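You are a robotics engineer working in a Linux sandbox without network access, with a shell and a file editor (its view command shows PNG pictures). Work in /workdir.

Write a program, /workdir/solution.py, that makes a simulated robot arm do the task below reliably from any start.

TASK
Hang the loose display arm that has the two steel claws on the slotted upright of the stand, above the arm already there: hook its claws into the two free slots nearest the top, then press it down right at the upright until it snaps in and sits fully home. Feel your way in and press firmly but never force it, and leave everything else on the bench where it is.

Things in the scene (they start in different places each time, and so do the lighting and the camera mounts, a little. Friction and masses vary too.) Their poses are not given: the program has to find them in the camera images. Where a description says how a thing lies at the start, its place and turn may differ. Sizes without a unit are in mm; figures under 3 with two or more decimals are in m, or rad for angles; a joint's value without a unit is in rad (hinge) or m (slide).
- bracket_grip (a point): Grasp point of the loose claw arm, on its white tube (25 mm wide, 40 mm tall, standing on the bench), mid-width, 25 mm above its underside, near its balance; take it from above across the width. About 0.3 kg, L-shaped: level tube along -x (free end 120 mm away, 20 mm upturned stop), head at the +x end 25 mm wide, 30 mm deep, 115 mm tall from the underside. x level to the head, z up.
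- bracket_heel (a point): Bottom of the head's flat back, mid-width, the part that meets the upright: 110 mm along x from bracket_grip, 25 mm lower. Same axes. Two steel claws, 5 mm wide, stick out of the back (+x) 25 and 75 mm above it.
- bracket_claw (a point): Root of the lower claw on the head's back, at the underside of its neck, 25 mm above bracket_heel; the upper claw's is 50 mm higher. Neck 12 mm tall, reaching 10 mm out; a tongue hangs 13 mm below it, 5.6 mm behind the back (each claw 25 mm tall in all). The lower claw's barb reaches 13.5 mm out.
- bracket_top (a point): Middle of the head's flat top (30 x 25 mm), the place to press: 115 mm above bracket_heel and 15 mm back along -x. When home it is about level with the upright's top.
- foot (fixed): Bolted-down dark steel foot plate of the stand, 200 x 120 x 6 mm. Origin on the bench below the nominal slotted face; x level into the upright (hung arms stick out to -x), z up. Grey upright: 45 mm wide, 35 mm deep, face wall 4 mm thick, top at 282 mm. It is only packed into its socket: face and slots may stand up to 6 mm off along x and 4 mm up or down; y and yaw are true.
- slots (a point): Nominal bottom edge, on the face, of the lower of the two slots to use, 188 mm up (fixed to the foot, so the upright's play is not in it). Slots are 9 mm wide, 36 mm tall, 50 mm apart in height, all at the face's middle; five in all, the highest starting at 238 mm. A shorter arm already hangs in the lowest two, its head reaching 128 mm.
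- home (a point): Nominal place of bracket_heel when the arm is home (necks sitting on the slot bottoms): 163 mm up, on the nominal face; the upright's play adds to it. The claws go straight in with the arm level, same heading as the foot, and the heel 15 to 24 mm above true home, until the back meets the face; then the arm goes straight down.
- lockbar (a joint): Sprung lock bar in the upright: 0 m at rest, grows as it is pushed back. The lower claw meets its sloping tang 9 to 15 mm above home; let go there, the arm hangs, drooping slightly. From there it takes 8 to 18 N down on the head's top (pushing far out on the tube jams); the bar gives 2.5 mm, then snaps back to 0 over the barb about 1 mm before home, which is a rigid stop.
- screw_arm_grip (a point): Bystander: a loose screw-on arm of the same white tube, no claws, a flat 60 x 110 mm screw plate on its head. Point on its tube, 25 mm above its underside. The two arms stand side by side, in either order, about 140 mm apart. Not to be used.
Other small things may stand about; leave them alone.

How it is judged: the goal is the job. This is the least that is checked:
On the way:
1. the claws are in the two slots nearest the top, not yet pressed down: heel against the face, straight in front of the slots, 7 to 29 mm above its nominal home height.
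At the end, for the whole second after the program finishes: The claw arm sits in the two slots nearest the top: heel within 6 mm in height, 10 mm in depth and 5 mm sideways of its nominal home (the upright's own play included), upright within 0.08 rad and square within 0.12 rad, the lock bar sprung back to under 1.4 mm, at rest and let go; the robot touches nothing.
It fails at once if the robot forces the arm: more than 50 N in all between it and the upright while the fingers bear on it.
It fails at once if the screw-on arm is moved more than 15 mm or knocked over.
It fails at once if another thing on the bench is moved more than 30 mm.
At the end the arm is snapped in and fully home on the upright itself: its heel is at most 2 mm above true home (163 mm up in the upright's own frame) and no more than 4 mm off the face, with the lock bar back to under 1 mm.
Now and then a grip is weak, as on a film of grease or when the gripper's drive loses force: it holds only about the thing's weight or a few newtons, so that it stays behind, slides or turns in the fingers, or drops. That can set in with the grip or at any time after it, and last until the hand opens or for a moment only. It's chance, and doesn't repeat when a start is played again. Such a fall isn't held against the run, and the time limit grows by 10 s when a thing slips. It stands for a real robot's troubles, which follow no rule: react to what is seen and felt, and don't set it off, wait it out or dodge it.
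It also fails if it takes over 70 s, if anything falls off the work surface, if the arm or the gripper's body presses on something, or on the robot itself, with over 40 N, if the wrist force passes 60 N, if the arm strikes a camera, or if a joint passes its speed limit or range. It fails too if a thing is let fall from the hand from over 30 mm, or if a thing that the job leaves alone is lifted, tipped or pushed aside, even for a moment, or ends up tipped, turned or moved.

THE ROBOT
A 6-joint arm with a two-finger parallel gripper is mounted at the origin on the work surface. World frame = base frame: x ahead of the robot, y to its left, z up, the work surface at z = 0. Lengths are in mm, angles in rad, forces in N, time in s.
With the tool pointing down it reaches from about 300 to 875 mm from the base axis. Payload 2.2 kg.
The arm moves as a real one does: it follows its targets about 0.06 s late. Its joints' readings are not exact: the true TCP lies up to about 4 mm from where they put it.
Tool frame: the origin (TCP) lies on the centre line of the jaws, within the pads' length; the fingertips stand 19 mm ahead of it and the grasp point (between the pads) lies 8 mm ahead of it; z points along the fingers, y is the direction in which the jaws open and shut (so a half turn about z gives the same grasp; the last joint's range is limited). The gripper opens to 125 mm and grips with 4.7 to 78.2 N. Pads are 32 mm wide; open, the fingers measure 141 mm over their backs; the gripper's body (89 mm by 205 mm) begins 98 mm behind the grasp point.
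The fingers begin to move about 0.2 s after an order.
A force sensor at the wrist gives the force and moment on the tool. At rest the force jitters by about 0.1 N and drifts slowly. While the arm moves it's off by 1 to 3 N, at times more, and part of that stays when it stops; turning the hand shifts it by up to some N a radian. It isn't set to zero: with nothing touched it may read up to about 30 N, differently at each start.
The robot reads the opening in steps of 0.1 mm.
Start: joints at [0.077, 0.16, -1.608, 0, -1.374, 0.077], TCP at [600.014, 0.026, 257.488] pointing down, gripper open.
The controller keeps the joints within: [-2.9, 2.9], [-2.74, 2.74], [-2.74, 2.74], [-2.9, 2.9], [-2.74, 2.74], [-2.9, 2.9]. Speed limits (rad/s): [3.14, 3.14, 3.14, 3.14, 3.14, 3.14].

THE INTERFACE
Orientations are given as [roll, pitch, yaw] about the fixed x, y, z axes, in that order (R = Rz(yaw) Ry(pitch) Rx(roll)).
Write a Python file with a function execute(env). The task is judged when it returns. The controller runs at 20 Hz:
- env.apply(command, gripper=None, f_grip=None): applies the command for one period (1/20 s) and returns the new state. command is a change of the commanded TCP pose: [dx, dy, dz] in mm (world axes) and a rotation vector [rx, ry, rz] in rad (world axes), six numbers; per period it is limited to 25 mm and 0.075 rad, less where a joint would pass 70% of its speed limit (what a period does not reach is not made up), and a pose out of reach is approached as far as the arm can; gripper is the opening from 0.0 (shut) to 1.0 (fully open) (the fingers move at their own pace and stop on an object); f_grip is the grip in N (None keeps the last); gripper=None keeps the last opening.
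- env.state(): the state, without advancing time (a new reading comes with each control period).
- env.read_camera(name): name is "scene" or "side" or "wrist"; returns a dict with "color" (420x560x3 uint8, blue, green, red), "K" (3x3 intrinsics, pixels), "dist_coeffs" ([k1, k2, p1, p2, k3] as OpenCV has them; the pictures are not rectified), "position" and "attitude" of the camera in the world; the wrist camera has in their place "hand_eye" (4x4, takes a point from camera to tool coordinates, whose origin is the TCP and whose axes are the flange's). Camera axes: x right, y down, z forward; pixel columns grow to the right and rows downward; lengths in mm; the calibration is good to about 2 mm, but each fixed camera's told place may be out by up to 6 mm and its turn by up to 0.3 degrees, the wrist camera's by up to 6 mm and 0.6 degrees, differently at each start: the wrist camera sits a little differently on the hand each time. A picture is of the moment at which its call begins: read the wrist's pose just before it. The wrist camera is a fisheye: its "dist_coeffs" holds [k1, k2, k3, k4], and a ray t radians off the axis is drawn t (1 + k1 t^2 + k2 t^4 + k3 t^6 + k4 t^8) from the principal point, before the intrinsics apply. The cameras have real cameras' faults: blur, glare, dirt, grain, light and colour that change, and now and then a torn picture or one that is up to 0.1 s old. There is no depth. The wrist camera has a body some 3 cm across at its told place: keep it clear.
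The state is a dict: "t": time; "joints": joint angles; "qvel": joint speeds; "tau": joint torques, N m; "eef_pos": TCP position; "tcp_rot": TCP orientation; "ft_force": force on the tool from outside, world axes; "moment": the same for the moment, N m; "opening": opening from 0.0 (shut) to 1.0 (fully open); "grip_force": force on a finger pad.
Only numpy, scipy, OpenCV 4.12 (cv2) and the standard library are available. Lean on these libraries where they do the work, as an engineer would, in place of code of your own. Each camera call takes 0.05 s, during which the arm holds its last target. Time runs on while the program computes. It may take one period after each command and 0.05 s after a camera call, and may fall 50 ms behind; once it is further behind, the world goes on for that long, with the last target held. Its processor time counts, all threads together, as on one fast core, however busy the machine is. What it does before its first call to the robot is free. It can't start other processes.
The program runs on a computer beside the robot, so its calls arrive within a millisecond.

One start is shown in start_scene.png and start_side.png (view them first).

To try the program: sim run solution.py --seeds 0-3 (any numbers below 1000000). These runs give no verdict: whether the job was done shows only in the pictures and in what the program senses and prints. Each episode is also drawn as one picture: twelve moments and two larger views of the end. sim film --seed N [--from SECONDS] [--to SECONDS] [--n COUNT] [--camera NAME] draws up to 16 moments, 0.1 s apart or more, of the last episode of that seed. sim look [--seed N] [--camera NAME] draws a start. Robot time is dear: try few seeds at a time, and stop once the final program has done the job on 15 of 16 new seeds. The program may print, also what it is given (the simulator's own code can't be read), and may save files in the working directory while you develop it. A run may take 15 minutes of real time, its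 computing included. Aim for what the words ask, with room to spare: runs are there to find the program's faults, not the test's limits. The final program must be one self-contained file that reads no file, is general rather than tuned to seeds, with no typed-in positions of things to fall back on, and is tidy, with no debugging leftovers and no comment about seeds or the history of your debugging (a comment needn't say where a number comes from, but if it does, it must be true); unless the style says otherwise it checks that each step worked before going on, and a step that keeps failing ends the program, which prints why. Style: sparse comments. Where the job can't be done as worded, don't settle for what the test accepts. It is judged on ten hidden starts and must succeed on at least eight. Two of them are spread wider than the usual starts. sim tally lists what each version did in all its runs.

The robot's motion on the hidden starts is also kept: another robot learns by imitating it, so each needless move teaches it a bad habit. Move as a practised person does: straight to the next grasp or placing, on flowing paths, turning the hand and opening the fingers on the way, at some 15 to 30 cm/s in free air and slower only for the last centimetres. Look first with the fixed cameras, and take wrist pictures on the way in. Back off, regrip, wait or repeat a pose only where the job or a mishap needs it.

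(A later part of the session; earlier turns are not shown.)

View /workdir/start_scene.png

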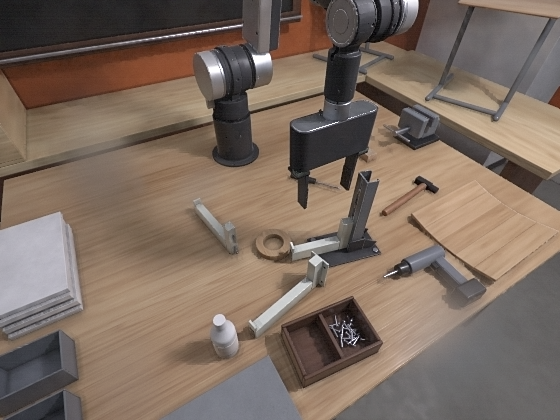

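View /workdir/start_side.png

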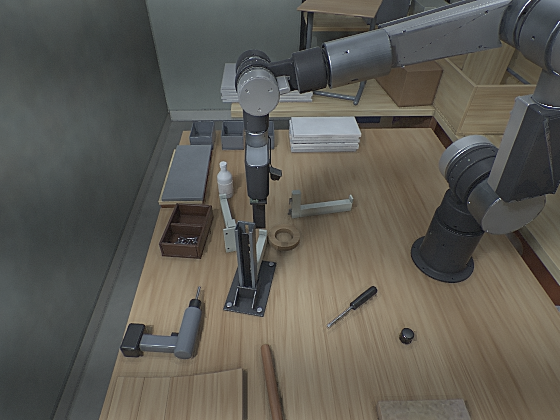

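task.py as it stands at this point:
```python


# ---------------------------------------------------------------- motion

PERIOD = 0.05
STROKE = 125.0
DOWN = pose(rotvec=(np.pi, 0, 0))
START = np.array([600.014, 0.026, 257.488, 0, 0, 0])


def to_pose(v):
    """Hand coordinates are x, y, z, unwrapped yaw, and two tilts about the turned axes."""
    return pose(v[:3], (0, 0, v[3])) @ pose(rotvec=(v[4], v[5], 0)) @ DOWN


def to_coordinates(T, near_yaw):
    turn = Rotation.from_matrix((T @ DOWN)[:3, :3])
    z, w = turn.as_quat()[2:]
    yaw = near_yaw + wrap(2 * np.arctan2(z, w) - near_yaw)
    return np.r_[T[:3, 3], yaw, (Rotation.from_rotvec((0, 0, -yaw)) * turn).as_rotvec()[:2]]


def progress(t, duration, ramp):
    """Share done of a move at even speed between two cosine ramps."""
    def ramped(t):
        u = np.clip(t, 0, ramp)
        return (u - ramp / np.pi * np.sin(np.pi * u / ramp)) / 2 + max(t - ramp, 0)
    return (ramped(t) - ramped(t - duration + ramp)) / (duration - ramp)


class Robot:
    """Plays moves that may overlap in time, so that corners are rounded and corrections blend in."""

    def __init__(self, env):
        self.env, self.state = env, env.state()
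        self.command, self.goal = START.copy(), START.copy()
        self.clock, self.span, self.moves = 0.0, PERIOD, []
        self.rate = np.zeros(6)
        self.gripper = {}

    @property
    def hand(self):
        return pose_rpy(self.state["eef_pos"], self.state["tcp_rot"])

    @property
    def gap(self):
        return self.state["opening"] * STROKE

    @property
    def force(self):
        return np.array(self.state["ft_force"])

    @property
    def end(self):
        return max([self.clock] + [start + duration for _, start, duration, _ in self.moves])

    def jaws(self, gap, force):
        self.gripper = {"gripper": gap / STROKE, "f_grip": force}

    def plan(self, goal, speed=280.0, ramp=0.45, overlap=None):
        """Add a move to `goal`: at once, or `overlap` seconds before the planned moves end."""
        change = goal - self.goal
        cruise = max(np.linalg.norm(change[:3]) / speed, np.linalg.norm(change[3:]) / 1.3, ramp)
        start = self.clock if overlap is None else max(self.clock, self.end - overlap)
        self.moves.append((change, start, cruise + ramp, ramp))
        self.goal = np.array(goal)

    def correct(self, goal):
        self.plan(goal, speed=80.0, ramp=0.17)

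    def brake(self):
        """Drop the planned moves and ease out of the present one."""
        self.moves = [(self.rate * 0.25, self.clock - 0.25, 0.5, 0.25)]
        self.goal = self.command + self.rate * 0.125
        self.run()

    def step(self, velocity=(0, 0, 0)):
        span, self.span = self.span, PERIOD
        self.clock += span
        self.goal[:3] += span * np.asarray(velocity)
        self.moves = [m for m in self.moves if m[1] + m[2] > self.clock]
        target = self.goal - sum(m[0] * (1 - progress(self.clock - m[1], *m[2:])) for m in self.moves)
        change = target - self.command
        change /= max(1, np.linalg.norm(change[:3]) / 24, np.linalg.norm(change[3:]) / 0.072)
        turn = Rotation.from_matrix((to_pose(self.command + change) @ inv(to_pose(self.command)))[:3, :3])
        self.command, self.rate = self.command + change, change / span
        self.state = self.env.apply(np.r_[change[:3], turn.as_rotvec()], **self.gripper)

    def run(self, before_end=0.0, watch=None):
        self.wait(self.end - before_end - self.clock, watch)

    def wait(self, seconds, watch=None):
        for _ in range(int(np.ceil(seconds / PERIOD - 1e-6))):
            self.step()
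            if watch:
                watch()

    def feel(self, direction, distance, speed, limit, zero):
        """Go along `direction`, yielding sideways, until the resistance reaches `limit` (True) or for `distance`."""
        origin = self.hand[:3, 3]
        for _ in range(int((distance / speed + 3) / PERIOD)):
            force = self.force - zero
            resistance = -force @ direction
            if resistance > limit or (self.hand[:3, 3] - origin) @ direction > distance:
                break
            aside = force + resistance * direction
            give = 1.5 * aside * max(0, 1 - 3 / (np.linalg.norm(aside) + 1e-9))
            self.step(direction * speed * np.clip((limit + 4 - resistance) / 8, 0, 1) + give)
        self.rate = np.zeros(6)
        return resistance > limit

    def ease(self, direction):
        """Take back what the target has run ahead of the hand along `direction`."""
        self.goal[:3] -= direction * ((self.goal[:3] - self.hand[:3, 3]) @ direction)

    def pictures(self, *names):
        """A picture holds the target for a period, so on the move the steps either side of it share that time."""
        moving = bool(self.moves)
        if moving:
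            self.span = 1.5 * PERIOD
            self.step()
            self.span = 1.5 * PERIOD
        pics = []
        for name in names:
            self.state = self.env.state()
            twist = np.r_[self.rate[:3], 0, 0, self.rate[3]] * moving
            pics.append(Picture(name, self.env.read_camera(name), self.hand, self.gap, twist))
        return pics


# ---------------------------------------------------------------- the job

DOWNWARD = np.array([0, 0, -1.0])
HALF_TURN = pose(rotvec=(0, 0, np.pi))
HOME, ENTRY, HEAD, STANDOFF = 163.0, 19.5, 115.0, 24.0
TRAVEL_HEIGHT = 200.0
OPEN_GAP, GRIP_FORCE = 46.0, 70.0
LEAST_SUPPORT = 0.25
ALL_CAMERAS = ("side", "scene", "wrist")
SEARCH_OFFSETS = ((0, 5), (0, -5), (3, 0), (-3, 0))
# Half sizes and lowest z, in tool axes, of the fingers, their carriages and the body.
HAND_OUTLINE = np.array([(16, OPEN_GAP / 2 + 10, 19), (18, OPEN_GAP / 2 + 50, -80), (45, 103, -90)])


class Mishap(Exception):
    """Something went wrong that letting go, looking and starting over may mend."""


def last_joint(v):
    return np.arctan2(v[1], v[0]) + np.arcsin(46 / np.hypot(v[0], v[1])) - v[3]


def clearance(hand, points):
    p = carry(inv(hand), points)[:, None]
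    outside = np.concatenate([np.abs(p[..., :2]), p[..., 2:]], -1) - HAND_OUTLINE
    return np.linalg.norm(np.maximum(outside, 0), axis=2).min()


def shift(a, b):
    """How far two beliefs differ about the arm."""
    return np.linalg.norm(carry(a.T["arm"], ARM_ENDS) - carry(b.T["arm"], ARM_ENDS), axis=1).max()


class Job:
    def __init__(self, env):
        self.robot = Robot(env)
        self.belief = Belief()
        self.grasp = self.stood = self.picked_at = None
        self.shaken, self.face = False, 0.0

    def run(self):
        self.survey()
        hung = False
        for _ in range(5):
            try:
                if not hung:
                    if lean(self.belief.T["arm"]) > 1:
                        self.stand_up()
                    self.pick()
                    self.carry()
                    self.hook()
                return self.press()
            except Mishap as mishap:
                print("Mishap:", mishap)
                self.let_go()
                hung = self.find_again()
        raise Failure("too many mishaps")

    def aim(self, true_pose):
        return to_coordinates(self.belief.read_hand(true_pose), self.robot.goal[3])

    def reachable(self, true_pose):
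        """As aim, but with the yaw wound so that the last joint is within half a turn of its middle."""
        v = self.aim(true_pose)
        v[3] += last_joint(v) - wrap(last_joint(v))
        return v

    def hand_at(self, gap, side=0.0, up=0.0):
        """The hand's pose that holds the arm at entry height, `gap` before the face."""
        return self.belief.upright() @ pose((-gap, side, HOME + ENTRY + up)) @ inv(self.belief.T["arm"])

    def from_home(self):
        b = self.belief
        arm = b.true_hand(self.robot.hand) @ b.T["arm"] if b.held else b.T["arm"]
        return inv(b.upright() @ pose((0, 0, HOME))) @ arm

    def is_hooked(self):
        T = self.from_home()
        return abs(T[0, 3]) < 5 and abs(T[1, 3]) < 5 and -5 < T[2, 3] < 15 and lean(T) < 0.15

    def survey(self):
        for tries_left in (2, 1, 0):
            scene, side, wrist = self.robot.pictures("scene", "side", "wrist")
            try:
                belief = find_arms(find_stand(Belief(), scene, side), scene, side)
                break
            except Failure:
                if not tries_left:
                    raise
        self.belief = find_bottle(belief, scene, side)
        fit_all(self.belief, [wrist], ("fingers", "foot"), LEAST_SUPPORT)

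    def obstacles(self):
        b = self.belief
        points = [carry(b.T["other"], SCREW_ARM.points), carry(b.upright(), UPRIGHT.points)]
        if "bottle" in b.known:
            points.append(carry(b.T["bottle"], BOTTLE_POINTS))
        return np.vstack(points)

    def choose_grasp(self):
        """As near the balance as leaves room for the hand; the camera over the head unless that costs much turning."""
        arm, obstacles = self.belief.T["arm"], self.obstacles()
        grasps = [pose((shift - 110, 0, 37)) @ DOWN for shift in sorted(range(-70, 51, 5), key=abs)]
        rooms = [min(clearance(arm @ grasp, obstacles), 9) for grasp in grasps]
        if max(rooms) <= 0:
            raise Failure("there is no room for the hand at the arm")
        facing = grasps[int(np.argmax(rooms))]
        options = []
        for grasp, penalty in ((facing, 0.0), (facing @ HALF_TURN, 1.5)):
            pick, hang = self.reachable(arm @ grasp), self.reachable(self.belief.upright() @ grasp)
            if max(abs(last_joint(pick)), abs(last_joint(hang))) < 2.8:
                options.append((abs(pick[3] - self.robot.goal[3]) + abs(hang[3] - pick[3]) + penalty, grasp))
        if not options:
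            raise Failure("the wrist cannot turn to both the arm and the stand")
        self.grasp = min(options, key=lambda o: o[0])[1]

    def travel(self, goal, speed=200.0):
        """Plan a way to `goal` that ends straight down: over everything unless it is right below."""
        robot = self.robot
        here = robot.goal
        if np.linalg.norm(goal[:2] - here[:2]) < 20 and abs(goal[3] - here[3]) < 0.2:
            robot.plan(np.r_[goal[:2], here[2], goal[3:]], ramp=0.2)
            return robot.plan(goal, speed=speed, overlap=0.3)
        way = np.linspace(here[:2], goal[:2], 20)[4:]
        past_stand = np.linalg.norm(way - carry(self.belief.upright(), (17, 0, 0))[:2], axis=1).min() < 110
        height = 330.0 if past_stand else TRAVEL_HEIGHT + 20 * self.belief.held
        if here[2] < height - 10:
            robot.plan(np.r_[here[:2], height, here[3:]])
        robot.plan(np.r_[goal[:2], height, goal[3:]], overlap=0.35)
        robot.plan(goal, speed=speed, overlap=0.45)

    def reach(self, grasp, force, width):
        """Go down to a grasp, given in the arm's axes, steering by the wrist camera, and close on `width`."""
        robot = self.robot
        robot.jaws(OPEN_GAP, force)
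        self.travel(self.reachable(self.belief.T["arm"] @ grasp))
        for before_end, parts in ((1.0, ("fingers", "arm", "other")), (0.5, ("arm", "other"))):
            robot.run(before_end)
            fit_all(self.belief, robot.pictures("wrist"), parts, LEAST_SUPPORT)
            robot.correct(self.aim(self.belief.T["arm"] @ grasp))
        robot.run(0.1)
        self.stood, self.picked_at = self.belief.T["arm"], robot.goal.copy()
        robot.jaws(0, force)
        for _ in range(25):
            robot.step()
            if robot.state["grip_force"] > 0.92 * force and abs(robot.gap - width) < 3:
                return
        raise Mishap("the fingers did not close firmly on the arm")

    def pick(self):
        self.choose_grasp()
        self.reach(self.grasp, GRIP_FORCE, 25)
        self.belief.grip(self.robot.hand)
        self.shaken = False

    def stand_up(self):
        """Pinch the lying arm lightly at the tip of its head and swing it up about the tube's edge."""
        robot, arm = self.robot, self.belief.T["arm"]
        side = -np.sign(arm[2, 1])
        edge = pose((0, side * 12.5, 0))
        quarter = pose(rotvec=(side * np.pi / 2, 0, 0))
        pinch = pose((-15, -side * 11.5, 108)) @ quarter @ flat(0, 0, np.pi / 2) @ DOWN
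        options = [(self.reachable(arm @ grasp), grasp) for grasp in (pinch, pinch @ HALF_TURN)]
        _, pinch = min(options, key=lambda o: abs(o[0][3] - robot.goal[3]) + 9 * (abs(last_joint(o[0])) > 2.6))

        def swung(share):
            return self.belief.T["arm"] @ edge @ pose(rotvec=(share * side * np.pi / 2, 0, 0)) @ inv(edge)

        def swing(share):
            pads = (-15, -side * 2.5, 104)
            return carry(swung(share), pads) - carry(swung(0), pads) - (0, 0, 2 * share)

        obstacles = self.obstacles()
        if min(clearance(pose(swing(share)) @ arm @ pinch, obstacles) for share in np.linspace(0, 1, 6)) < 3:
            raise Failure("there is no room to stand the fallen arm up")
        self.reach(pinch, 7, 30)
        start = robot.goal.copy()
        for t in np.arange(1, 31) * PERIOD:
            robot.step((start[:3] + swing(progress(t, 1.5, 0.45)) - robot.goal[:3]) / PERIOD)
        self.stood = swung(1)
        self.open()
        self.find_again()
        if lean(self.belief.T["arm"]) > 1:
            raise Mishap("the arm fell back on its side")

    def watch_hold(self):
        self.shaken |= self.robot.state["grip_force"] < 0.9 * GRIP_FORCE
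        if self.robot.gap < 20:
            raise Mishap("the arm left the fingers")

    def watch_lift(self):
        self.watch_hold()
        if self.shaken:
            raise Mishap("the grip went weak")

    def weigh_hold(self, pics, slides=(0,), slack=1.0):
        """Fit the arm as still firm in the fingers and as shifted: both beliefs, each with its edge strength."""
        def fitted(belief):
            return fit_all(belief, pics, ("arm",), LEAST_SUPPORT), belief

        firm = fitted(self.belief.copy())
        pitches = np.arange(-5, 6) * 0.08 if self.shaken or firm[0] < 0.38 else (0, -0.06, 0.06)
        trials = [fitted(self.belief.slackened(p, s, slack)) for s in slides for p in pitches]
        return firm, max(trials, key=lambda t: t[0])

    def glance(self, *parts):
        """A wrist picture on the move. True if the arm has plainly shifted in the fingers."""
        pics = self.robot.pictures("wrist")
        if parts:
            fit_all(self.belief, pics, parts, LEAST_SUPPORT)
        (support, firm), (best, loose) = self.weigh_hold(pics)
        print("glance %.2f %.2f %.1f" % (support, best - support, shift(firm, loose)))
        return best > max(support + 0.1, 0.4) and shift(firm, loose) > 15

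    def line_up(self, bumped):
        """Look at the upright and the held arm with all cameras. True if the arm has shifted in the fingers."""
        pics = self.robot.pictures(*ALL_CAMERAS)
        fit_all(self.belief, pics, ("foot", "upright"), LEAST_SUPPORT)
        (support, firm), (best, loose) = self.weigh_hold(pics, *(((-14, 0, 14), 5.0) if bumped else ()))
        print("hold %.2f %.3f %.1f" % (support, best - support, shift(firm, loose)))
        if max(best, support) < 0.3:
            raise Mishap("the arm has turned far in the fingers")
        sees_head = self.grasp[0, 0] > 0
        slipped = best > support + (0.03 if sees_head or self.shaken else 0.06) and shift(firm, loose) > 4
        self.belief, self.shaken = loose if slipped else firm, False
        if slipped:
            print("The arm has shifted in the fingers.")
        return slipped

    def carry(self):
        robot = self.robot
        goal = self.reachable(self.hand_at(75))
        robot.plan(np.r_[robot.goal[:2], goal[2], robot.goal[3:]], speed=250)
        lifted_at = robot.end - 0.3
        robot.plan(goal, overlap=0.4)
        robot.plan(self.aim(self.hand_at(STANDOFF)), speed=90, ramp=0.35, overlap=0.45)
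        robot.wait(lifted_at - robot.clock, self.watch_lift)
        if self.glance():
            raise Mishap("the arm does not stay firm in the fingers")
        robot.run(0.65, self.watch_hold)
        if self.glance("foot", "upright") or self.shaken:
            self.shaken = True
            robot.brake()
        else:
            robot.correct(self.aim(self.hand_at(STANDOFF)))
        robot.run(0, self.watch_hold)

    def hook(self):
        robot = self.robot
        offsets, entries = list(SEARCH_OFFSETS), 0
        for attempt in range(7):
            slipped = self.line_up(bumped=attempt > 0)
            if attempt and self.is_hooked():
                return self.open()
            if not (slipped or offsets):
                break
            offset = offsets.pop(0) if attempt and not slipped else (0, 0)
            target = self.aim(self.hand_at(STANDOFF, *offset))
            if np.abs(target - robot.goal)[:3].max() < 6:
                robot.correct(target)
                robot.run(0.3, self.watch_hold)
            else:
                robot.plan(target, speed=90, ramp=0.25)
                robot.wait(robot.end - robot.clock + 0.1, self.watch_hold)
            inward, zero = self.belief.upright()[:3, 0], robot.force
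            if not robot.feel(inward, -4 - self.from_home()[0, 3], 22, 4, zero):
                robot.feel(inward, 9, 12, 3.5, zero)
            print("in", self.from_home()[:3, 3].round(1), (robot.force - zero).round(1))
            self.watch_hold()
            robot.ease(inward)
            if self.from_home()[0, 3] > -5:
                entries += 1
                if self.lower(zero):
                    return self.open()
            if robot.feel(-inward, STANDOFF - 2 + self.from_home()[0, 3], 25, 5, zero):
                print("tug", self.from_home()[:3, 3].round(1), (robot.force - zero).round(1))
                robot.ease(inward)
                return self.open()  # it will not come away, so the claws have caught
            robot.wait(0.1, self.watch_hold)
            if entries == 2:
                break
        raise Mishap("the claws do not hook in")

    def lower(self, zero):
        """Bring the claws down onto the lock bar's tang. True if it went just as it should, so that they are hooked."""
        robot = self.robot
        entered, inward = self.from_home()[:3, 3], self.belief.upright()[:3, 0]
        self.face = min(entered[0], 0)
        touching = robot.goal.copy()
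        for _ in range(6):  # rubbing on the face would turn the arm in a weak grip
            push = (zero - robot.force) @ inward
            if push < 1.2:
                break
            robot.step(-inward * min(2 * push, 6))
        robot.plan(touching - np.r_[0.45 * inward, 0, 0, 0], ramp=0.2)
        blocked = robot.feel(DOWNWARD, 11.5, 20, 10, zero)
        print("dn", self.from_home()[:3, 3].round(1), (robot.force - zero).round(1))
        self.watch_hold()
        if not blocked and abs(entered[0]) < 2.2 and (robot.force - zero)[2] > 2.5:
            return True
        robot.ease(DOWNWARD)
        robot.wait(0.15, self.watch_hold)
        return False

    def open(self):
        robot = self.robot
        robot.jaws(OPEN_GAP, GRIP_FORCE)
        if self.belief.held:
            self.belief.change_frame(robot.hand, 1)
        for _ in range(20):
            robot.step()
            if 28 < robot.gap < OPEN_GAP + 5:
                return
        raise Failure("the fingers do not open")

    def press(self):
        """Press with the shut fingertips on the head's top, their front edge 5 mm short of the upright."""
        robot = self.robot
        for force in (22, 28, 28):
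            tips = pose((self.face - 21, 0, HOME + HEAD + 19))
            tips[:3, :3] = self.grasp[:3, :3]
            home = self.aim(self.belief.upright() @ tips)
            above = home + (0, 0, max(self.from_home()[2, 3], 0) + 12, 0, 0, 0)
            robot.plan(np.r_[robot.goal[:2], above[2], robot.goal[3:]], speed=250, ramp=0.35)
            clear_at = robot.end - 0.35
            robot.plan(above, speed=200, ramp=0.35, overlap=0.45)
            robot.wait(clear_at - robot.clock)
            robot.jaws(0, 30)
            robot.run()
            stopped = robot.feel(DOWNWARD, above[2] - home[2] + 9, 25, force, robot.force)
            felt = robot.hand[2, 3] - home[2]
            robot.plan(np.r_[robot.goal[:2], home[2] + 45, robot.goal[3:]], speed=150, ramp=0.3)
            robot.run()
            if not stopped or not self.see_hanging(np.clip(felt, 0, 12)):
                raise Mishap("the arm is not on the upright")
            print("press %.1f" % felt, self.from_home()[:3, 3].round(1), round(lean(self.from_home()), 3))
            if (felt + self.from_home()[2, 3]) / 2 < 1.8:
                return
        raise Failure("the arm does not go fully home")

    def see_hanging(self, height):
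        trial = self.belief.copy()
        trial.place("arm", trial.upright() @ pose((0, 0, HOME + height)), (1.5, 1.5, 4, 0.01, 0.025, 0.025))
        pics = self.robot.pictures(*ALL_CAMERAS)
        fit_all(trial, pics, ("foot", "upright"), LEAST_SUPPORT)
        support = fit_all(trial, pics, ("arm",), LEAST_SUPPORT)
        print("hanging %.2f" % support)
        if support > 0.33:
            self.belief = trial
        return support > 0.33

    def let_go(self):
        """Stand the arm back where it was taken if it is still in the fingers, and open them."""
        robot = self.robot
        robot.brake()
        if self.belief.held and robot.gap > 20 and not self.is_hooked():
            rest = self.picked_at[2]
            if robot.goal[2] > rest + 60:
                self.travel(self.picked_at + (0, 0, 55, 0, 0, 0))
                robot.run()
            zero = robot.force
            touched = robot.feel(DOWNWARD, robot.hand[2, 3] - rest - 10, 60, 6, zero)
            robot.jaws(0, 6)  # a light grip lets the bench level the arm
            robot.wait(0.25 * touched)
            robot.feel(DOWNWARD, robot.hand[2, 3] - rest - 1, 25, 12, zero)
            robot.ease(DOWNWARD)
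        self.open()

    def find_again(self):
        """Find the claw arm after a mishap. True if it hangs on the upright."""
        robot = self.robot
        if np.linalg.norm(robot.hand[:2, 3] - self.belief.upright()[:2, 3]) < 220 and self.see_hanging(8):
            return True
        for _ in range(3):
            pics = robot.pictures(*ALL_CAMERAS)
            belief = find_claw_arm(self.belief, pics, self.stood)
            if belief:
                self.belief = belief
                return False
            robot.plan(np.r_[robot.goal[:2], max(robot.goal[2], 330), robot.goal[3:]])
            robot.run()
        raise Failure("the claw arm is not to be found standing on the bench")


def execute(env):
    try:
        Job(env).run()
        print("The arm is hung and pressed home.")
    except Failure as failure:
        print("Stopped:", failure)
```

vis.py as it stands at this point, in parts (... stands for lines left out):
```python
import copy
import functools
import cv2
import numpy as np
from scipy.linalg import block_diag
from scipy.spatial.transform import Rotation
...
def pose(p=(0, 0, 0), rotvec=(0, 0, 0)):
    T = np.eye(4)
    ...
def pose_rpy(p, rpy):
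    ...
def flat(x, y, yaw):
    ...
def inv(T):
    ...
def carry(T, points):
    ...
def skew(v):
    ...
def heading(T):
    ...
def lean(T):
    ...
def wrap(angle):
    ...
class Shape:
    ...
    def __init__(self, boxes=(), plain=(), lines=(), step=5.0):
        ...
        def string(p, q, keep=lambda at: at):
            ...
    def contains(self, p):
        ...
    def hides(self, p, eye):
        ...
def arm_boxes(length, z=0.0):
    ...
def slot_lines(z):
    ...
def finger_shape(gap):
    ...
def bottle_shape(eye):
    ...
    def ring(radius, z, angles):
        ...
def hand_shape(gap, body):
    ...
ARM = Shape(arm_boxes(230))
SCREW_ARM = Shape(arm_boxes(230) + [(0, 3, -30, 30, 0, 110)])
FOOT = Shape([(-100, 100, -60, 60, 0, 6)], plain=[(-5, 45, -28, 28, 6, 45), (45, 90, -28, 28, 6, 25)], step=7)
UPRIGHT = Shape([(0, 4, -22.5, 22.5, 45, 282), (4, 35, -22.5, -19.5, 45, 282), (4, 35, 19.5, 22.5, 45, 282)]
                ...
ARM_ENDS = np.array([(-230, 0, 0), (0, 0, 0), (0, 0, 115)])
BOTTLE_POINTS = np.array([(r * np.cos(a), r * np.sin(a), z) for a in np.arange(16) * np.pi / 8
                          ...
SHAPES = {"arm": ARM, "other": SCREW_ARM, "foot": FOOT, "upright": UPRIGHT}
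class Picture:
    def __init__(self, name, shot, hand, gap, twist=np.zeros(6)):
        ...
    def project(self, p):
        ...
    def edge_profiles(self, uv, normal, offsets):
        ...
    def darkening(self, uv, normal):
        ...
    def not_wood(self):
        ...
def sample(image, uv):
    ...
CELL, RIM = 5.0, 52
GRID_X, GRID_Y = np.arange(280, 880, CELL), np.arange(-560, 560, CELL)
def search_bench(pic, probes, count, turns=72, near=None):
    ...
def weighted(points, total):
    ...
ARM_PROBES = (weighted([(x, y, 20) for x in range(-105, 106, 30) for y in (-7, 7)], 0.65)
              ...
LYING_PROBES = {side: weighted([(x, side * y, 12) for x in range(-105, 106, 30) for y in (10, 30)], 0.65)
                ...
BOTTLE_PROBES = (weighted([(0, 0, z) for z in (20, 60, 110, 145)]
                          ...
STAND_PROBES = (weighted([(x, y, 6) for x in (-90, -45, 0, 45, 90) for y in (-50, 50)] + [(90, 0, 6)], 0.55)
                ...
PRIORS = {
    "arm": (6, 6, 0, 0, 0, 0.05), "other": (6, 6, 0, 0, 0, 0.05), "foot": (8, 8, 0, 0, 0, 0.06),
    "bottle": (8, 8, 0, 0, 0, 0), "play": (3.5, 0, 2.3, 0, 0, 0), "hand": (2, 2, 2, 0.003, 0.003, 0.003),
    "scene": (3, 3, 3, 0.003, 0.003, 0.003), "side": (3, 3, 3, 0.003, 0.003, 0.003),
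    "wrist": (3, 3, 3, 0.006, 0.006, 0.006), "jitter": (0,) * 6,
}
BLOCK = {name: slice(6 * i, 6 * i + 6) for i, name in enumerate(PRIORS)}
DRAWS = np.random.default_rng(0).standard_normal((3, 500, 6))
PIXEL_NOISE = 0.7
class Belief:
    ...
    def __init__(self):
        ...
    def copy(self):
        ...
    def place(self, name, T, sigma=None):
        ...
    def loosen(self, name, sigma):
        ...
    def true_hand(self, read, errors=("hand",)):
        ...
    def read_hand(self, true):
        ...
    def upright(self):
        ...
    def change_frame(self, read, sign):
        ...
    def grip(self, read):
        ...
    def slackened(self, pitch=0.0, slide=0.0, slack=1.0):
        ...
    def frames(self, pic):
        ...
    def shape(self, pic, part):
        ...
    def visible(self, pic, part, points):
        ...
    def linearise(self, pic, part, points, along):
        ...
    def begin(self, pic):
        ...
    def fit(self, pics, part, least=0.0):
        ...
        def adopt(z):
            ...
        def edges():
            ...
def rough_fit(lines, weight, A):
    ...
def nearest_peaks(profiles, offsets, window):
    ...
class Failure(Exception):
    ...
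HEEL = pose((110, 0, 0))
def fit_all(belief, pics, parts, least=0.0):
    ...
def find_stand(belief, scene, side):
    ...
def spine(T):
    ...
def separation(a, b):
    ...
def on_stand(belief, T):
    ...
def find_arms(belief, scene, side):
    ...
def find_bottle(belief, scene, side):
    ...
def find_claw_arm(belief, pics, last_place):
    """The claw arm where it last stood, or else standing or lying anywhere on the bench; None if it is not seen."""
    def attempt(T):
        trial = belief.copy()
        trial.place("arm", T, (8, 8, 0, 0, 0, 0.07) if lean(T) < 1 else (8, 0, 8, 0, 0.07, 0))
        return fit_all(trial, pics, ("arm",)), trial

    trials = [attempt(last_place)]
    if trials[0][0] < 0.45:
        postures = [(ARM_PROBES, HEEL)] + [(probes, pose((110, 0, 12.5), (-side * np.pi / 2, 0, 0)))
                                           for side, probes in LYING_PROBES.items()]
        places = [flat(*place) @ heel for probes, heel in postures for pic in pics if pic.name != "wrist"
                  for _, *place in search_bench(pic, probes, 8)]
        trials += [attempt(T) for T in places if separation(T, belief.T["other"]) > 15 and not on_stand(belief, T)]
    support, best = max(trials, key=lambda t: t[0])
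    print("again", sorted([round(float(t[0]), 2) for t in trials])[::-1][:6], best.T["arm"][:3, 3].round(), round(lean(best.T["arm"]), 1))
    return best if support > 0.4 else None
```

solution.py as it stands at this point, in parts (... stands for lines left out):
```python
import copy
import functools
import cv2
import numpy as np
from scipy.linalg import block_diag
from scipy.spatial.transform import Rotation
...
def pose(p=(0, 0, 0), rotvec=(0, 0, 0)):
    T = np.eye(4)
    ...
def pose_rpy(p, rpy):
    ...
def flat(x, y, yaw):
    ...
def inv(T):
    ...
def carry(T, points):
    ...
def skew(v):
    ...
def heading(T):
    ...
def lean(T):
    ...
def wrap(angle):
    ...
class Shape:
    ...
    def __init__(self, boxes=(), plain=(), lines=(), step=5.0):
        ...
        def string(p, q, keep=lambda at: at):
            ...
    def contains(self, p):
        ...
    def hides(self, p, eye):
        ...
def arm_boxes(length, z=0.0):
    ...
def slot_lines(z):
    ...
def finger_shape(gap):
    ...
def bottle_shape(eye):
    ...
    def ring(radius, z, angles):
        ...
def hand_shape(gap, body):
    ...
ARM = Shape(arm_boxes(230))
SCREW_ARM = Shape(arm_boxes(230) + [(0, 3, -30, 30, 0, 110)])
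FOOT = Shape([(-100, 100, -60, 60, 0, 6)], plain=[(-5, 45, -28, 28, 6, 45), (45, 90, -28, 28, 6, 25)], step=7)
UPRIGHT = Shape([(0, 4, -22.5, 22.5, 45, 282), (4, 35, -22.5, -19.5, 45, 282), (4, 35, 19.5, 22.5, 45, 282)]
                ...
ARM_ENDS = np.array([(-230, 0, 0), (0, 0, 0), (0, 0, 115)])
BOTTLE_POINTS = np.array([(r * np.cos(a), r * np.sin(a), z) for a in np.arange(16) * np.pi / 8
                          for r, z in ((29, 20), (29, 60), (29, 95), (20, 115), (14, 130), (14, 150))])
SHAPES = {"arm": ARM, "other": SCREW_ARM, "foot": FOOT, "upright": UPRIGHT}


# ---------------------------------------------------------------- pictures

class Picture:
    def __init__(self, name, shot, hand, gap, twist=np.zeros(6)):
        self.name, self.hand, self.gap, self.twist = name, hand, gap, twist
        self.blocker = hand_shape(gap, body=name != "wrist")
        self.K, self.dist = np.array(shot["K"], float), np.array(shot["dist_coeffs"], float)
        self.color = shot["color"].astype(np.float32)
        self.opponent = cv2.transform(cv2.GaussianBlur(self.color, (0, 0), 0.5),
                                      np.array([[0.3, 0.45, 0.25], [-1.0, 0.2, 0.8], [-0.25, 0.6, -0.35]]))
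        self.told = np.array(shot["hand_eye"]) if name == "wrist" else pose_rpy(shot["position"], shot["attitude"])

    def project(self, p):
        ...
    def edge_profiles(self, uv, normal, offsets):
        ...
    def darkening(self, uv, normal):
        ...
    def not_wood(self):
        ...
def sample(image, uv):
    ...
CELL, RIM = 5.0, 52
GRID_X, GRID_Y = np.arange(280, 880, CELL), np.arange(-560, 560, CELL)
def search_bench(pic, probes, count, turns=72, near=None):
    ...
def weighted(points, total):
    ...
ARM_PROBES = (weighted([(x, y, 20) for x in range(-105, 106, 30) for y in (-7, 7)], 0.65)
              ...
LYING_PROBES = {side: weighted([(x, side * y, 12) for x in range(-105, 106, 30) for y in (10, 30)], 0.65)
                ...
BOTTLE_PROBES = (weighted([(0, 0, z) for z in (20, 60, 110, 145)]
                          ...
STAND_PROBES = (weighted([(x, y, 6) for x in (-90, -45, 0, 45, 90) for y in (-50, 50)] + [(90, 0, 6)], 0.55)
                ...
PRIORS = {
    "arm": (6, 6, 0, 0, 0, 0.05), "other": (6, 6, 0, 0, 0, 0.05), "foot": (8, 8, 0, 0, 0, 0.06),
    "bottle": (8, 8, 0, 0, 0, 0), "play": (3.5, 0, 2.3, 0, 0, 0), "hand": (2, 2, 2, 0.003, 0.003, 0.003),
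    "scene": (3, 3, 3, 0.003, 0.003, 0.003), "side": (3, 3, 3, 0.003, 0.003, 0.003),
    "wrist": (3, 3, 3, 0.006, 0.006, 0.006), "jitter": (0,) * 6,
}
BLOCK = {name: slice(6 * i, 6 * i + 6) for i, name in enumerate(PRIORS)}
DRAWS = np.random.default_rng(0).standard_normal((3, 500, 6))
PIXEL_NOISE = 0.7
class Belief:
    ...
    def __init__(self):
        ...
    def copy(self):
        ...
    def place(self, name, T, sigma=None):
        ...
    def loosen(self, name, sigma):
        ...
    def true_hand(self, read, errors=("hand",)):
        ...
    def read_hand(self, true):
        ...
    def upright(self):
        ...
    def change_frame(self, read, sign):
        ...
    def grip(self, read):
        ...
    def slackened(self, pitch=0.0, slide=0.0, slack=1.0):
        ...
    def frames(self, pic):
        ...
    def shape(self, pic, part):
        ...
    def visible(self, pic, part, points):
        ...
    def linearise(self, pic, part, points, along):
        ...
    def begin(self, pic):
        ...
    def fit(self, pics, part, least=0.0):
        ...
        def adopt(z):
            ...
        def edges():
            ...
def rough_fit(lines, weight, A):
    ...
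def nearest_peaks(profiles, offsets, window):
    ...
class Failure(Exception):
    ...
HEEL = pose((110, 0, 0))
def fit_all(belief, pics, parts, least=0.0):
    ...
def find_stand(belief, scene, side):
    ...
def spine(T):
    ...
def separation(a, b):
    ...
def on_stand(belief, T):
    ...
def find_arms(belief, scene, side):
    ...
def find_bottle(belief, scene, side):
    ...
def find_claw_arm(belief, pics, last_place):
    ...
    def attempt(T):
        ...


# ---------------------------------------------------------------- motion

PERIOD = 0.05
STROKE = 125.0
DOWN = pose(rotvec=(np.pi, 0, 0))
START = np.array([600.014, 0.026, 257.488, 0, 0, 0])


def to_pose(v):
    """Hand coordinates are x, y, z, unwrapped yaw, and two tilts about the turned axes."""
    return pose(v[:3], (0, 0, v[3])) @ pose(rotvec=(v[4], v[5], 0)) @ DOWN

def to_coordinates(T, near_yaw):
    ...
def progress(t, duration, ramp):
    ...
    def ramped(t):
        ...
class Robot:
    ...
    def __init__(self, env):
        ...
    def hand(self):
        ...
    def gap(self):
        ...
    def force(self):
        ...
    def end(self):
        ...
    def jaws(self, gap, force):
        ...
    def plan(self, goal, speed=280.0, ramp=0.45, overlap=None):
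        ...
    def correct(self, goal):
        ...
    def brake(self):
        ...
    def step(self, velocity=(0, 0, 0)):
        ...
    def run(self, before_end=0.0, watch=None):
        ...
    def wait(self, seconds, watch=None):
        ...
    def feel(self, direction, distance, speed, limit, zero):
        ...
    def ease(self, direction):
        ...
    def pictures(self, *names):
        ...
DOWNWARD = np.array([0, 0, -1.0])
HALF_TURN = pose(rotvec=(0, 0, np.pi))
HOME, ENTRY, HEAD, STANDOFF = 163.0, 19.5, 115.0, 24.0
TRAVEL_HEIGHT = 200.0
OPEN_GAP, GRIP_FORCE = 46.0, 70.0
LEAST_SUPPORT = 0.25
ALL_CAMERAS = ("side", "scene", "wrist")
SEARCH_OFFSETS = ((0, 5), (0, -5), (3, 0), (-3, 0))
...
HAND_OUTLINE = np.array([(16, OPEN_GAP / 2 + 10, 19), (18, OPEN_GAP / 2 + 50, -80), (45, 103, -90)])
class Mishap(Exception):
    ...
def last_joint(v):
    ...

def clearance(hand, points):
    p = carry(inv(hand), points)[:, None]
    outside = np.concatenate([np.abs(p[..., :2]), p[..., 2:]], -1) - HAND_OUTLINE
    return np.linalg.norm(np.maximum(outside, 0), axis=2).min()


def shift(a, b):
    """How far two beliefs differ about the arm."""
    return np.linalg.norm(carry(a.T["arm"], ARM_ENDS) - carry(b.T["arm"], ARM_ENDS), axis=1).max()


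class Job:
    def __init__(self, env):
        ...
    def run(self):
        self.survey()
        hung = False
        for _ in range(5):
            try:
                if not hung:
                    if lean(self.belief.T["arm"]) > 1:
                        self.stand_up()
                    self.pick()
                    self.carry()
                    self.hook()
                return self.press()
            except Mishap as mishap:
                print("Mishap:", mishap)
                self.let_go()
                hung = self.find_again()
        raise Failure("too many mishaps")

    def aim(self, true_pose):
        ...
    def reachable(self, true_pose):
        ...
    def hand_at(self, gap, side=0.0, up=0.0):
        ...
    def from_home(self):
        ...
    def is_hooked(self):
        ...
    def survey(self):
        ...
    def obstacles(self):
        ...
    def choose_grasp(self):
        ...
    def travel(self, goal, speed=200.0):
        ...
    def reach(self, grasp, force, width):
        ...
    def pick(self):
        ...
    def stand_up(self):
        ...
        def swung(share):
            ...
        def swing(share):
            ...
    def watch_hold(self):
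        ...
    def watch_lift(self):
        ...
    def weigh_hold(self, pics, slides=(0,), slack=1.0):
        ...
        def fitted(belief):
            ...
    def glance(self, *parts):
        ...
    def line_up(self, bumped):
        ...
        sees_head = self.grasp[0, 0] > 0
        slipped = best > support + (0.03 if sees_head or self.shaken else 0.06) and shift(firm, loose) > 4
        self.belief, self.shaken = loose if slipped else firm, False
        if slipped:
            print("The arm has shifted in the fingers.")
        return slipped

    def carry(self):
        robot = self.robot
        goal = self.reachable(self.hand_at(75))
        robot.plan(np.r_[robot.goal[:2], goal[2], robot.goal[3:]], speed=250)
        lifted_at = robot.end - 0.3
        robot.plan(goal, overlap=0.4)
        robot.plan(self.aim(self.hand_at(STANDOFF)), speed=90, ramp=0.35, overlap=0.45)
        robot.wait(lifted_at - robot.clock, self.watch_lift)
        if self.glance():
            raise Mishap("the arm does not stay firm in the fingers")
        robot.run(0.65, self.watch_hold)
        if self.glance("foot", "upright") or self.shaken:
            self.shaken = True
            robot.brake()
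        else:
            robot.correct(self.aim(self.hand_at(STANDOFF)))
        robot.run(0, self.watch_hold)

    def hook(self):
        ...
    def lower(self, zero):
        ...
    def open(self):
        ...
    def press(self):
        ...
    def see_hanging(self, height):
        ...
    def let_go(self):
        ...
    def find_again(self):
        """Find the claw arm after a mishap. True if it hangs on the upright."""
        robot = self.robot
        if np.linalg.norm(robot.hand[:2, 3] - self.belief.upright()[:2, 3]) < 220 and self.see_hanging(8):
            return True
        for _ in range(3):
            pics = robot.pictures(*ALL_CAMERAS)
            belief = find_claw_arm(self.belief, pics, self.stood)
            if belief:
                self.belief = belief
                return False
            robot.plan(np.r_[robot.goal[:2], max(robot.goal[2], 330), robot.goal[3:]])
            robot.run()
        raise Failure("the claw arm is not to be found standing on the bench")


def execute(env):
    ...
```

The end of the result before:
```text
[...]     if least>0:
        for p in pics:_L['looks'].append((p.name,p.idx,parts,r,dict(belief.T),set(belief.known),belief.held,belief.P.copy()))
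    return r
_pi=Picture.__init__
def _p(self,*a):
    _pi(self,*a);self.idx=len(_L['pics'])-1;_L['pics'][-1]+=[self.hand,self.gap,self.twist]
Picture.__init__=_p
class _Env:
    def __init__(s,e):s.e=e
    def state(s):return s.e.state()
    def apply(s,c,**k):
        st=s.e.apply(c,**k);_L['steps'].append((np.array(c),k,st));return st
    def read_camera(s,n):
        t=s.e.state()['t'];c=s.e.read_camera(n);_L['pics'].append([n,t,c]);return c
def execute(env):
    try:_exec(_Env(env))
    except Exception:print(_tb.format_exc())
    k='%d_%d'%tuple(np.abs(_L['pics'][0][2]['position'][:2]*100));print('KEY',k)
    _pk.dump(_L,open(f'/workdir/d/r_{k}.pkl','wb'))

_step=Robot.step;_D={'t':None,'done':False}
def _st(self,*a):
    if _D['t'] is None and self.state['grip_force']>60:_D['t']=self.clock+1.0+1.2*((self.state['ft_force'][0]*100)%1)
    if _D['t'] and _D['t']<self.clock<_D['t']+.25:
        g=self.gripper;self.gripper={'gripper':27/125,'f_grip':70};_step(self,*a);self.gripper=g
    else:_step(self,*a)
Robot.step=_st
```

```bash
cd /workdir && python3 - <<'P'
s=open('task.py').read()
s=s.replace('''        self.shaken, self.face = False, 0.0
''','''        self.shaken, self.face = False, 0.0
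        self.landmarks = ("other",)
''')
s=s.replace('''                self.let_go()
                hung''','''                self.landmarks = ()  # a falling arm may have knocked the other one
                self.let_go()
                hung''')
s=s.replace('''((1.0, ("fingers", "arm", "other")), (0.5, ("arm", "other"))):''','''((1.0, ("fingers", "arm")), (0.5, ("arm",))):''')
s=s.replace('''robot.pictures("wrist"), parts, LEAST_SUPPORT)
            robot.correct(self.aim(self.belief.T["arm"] @ grasp))''','''robot.pictures("wrist"), parts + self.landmarks, LEAST_SUPPORT)
            robot.correct(self.aim(self.belief.T["arm"] @ grasp))''')
s=s.replace("self.from_home()[0, 3] > -5:","self.from_home()[0, 3] > -7:")
open('task.py','w').write(s)
s=open('vis.py').read()
s=s.replace("return best if support > 0.4 else None","return best if support > 0.43 else None")
open('vis.py','w').write(s)
P
cat cap.py; cat t4.py; sim tally | tail -30
```

View /workdir/pics/part_3_29.png

```text
import pickle, numpy as np
def execute(env):
    out={'s':env.state()}
    for n in ('scene','side','wrist'):
        out[n]=[env.read_camera(n) for _ in range(2 if n!='wrist' else 8)]
    k='%d_%d'%tuple(np.abs(out['scene'][0]['position'][:2]*100))
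    pickle.dump(out,open(f'/workdir/d/s_{k}.pkl','wb'))
    print(k,[int(np.median(c['color'][120:220,180:380])) for c in out['wrist']])
import vis as V
from dev import *
ims=[];out={}
for k in range(24):
    P=load(k,V);t=time.time()
    B=V.find_stand(V.Belief(),P['scene'],P['side']);B=V.find_arms(B,P['scene'],P['side'])
    V.fit_all(B,[P['wrist']],('fingers','foot'),.3)
    print(k,round(time.time()-t,2),vec(B.T['play'])[[0,2]],vec(B.T['wrist']),vec(B.T['arm']))
    out[k]=B
    ims.append(overlay(V,B,P['scene'],(70,170),240,190,1.7,('arm','other')))
sheet(ims,5);pickle.dump(out,open('d/B.pkl','wb'))
for n in ('play','wrist','scene','side'): a=np.array([vec(b.T[n]) for b in out.values()]);print(n,a.mean(0),a.std(0))
version 1, cap.py: 4 runs, on seeds 0-3; peak wrist force 0 N, highest fall 0 mm, largest shift of a thing to be left alone 0 mm
version 2, cap.py: 24 runs, on seeds 0-23; peak wrist force 0 N, highest fall 0 mm, largest shift of a thing to be left alone 0 mm
version 3, col.py: 1 runs, on seeds 2; peak wrist force 5 N, highest fall 0 mm, largest shift of a thing to be left alone 0 mm
version 4, trial.py: 1 runs, on seeds 2; peak wrist force 26 N, highest fall 0 mm, largest shift of a thing to be left alone 0 mm
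version 5, trial.py: 4 runs, on seeds 0-3; peak wrist force 38 N, highest fall 0 mm, largest shift of a thing to be left alone 0 mm
version 6, trial.py: 16 runs, on seeds 0,3-17; peak wrist force 29 N, highest fall 33 mm, largest shift of a thing to be left alone 0 mm
version 7, trial.py: 8 runs, on seeds 6,9,18-23; peak wrist force 28 N, highest fall 1 mm, largest shift of a thing to be left alone 0 mm
version 8, trial.py: 4 runs, on seeds 24-27; peak wrist force 28 N, highest fall 1 mm, largest shift of a thing to be left alone 0 mm
version 9, trial.py: 4 runs, on seeds 28-31; peak wrist force 29 N, highest fall 148 mm, largest shift of a thing to be left alone 163 mm
version 10, trial.py: 4 runs, on seeds 28-29,31-32; peak wrist force 29 N, highest fall 147 mm, largest shift of a thing to be left alone 163 mm
The program as it stands hasn't run.
```

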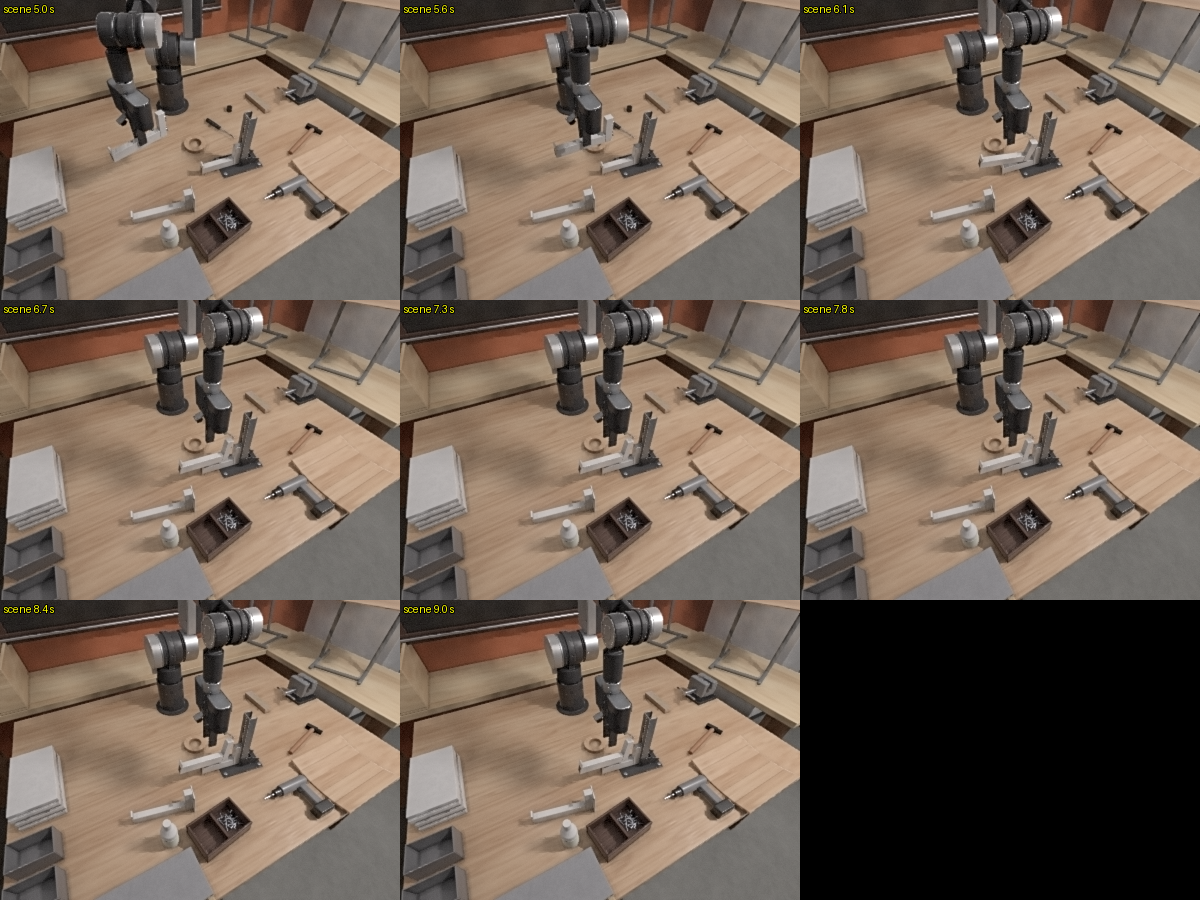

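```bash
cd /workdir && python3 - <<'P'
import pickle,glob,numpy as np
np.set_printoptions(precision=4,suppress=True)
for k in range(0,24,3):
    s=pickle.load(open(f'd/s{k}.pkl','rb'))['s'];print(np.array(s['eef_pos']),np.array(s['tcp_rot']))
P
grep -n 'print(' vis.py task.py; awk 'length>120{print FILENAME": "FNR}' vis.py task.py; python3 -m pyflakes --version
```

```text
[594.8546   0.539  251.8508] [-3.1401  0.0107 -0.0004]
[594.8532   0.5422 251.8446] [-3.1401  0.0107 -0.0004]
[594.8499   0.5373 251.8485] [-3.1401  0.0107 -0.0004]
[594.8532   0.5478 251.8524] [-3.14    0.0107 -0.0004]
[594.8517   0.5426 251.8439] [-3.1401  0.0107 -0.0004]
[594.8497   0.5386 251.8443] [-3.1401  0.0107 -0.0004]
[594.8488   0.5408 251.8459] [-3.1401  0.0107 -0.0004]
[594.8537   0.5411 251.848 ] [-3.1401  0.0107 -0.0004]
vis.py:568:    print("again", sorted([round(float(t[0]), 2) for t in trials])[::-1][:6], best.T["arm"][:3, 3].round(), round(lean(best.T["arm"]), 1))
task.py:185:                print("Mishap:", mishap)
task.py:344:        print("glance %.2f %.2f %.1f" % (support, best - support, shift(firm, loose)))
task.py:352:        print("hold %.2f %.3f %.1f" % (support, best - support, shift(firm, loose)))
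task.py:359:            print("The arm has shifted in the fingers.")
task.py:400:            print("in", self.from_home()[:3, 3].round(1), (robot.force - zero).round(1))
task.py:408:                print("tug", self.from_home()[:3, 3].round(1), (robot.force - zero).round(1))
task.py:429:        print("dn", self.from_home()[:3, 3].round(1), (robot.force - zero).round(1))
task.py:468:            print("press %.1f" % felt, self.from_home()[:3, 3].round(1), round(lean(self.from_home()), 3))
task.py:479:        print("hanging %.2f" % support)
task.py:520:        print("The arm is hung and pressed home.")
task.py:522:        print("Stopped:", failure)
vis.py: 568
4.1.0 Python 3.13.15 on Linux
```

```bash
cd /workdir && python3 - <<'P'
import pickle,numpy as np
np.set_printoptions(precision=2,suppress=True)
L=pickle.load(open('d/r25.pkl','rb'));c=np.array([600.014,0.026,257.488])
for i,(cmd,k,s) in enumerate(L['steps']):
    c=c+cmd[:3]
    if np.abs(cmd[:3]).max()<.3 or i<3:print(round(s['t'],2),np.array(s['eef_pos'])-c)
P
python3 - <<'P'
import re
s=open('/workdir/task.py').read()
for key in ('glance','hold','in"','tug','dn','press','hanging'):
    s,n=re.subn(r'\n +print\("'+key+r'[^\n]*','',s);print(key,n)
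open('/workdir/task_clean.py','w').write(s)
P
```

```text
0.54 [-5.18  0.61 -5.61]
0.59 [-5.33  1.55 -5.4 ]
0.64 [-5.68  3.88 -4.8 ]
2.69 [-0.68  0.08 -0.7 ]
2.74 [-0.22  0.07 -0.22]
2.79 [-0.21  0.16 -0.35]
2.84 [-0.7   0.35 -0.68]
2.89 [-0.47  0.27 -0.58]
2.94 [-0.24  0.19 -0.26]
2.99 [-0.17  0.13 -0.2 ]
3.04 [-0.16  0.13 -0.33]
6.29 [0.18 0.23 0.31]
6.34 [0.08 0.03 0.25]
6.54 [0.03 0.08 0.23]
7.99 [0.79 0.51 0.78]
8.04 [0.7  0.66 0.54]
8.09 [0.74 0.83 0.59]
8.14 [0.72 0.94 0.5 ]
8.89 [ 0.73 -0.41  0.81]
8.94 [ 0.28 -0.27 -0.58]
8.99 [ 0.27 -0.35 -0.49]
9.04 [ 0.27 -0.35 -0.5 ]
9.09 [-0.12  0.18 -0.61]
9.14 [ 0.14  0.22 -0.62]
10.24 [-0.06  0.17  0.33]
11.29 [ 0.85 -0.12  6.39]
11.89 [0.79 0.   0.77]
glance 1
hold 1
in" 1
tug 1
dn 1
press 1
hanging 1
```

```bash
cd /workdir && cp task.py task_dbg.py && cp vis.py vis_dbg.py && mv task_clean.py task.py && python3 - <<'P'
import re
s=open('task.py').read()
s=s.replace("def shift(a, b):","def disagreement(a, b):").replace("shift(firm, loose)","disagreement(firm, loose)")
s=s.replace("def carry(self):","def bring(self):").replace("self.carry()","self.bring()")
s=s.replace("START = np.array([600.014, 0.026, 257.488, 0, 0, 0])","START = np.array([600.014, 0.026, 257.488, 0, 0, 0])  # the controller's first target, which commands add to")
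s=s.replace("the claw arm is not to be found standing on the bench","the claw arm is not to be found on the bench")
open('task.py','w').write(s)
s=open('vis.py').read()
s=re.sub(r'\n +print\("again[^\n]*','',s)
s=s.replace("gap, twist=np.zeros(6)):","gap, twist):")
s='''"""Hang the claw arm in the top two slots of the stand and press it home.

Box models of the things are fitted to edges in the three cameras' pictures; the wrist's force guides the last
centimetres. Lengths are in mm, and an arm's origin is its heel.
"""
'''+s
open('vis.py','w').write(s)
P
cat vis.py task.py > solution.py; awk 'length>120{print FNR}' solution.py; python3 -m pyflakes solution.py; grep -n 'print(' solution.py
python3 - <<'P'
import re,collections
s=open('/workdir/solution.py').read()
w=collections.Counter(re.findall(r'\w+',s))
print([n for n in set(re.findall(r'def (\w+)',s)+re.findall(r'\b[A-Z_]{4,}\b',s)+re.findall(r'self\.(\w+)',s)) if w[n]<2])
P
sim run solution.py --seeds 100-103
```

```text
758:                print("Mishap:", mishap)
930:            print("The arm has shifted in the fingers.")
1086:        print("The arm is hung and pressed home.")
1088:        print("Stopped:", failure)
['INTER_AREA', 'execute', 'BORDER_REPLICATE']
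seed 100: ran (14.4 s, 0.45 s of it while the program computed)
  peaks (forces smoothed over 0.04 s; joint_speed as a share of its limit): {'wrist_N': 28.86, 'joint_speed': 0.55}
  printed:
    The arm has shifted in the fingers.
    The arm is hung and pressed home.
seed 101: ran (14.85 s, 0.35 s of it while the program computed)
  peaks (forces smoothed over 0.04 s; joint_speed as a share of its limit): {'wrist_N': 26.93, 'joint_speed': 0.5}
  printed:
    The arm is hung and pressed home.
seed 102: ran (1.8 s, 0.35 s of it while the program computed)
  peaks (forces smoothed over 0.04 s; joint_speed as a share of its limit): {'wrist_N': 0.12, 'joint_speed': 0.0}
  printed:
    Stopped: there is no room for the hand at the arm
seed 103: ran (13.55 s, 0.3 s of it while the program computed)
  peaks (forces smoothed over 0.04 s; joint_speed as a share of its limit): {'wrist_N': 28.31, 'joint_speed': 0.3}
  printed:
    The arm is hung and pressed home.
seed 100 drawn, picture: /workdir/pics/film_74_100.png
seed 101 drawn, picture: /workdir/pics/film_74_101.png
seed 103 drawn, picture: /workdir/pics/film_74_103.png
4 run
```

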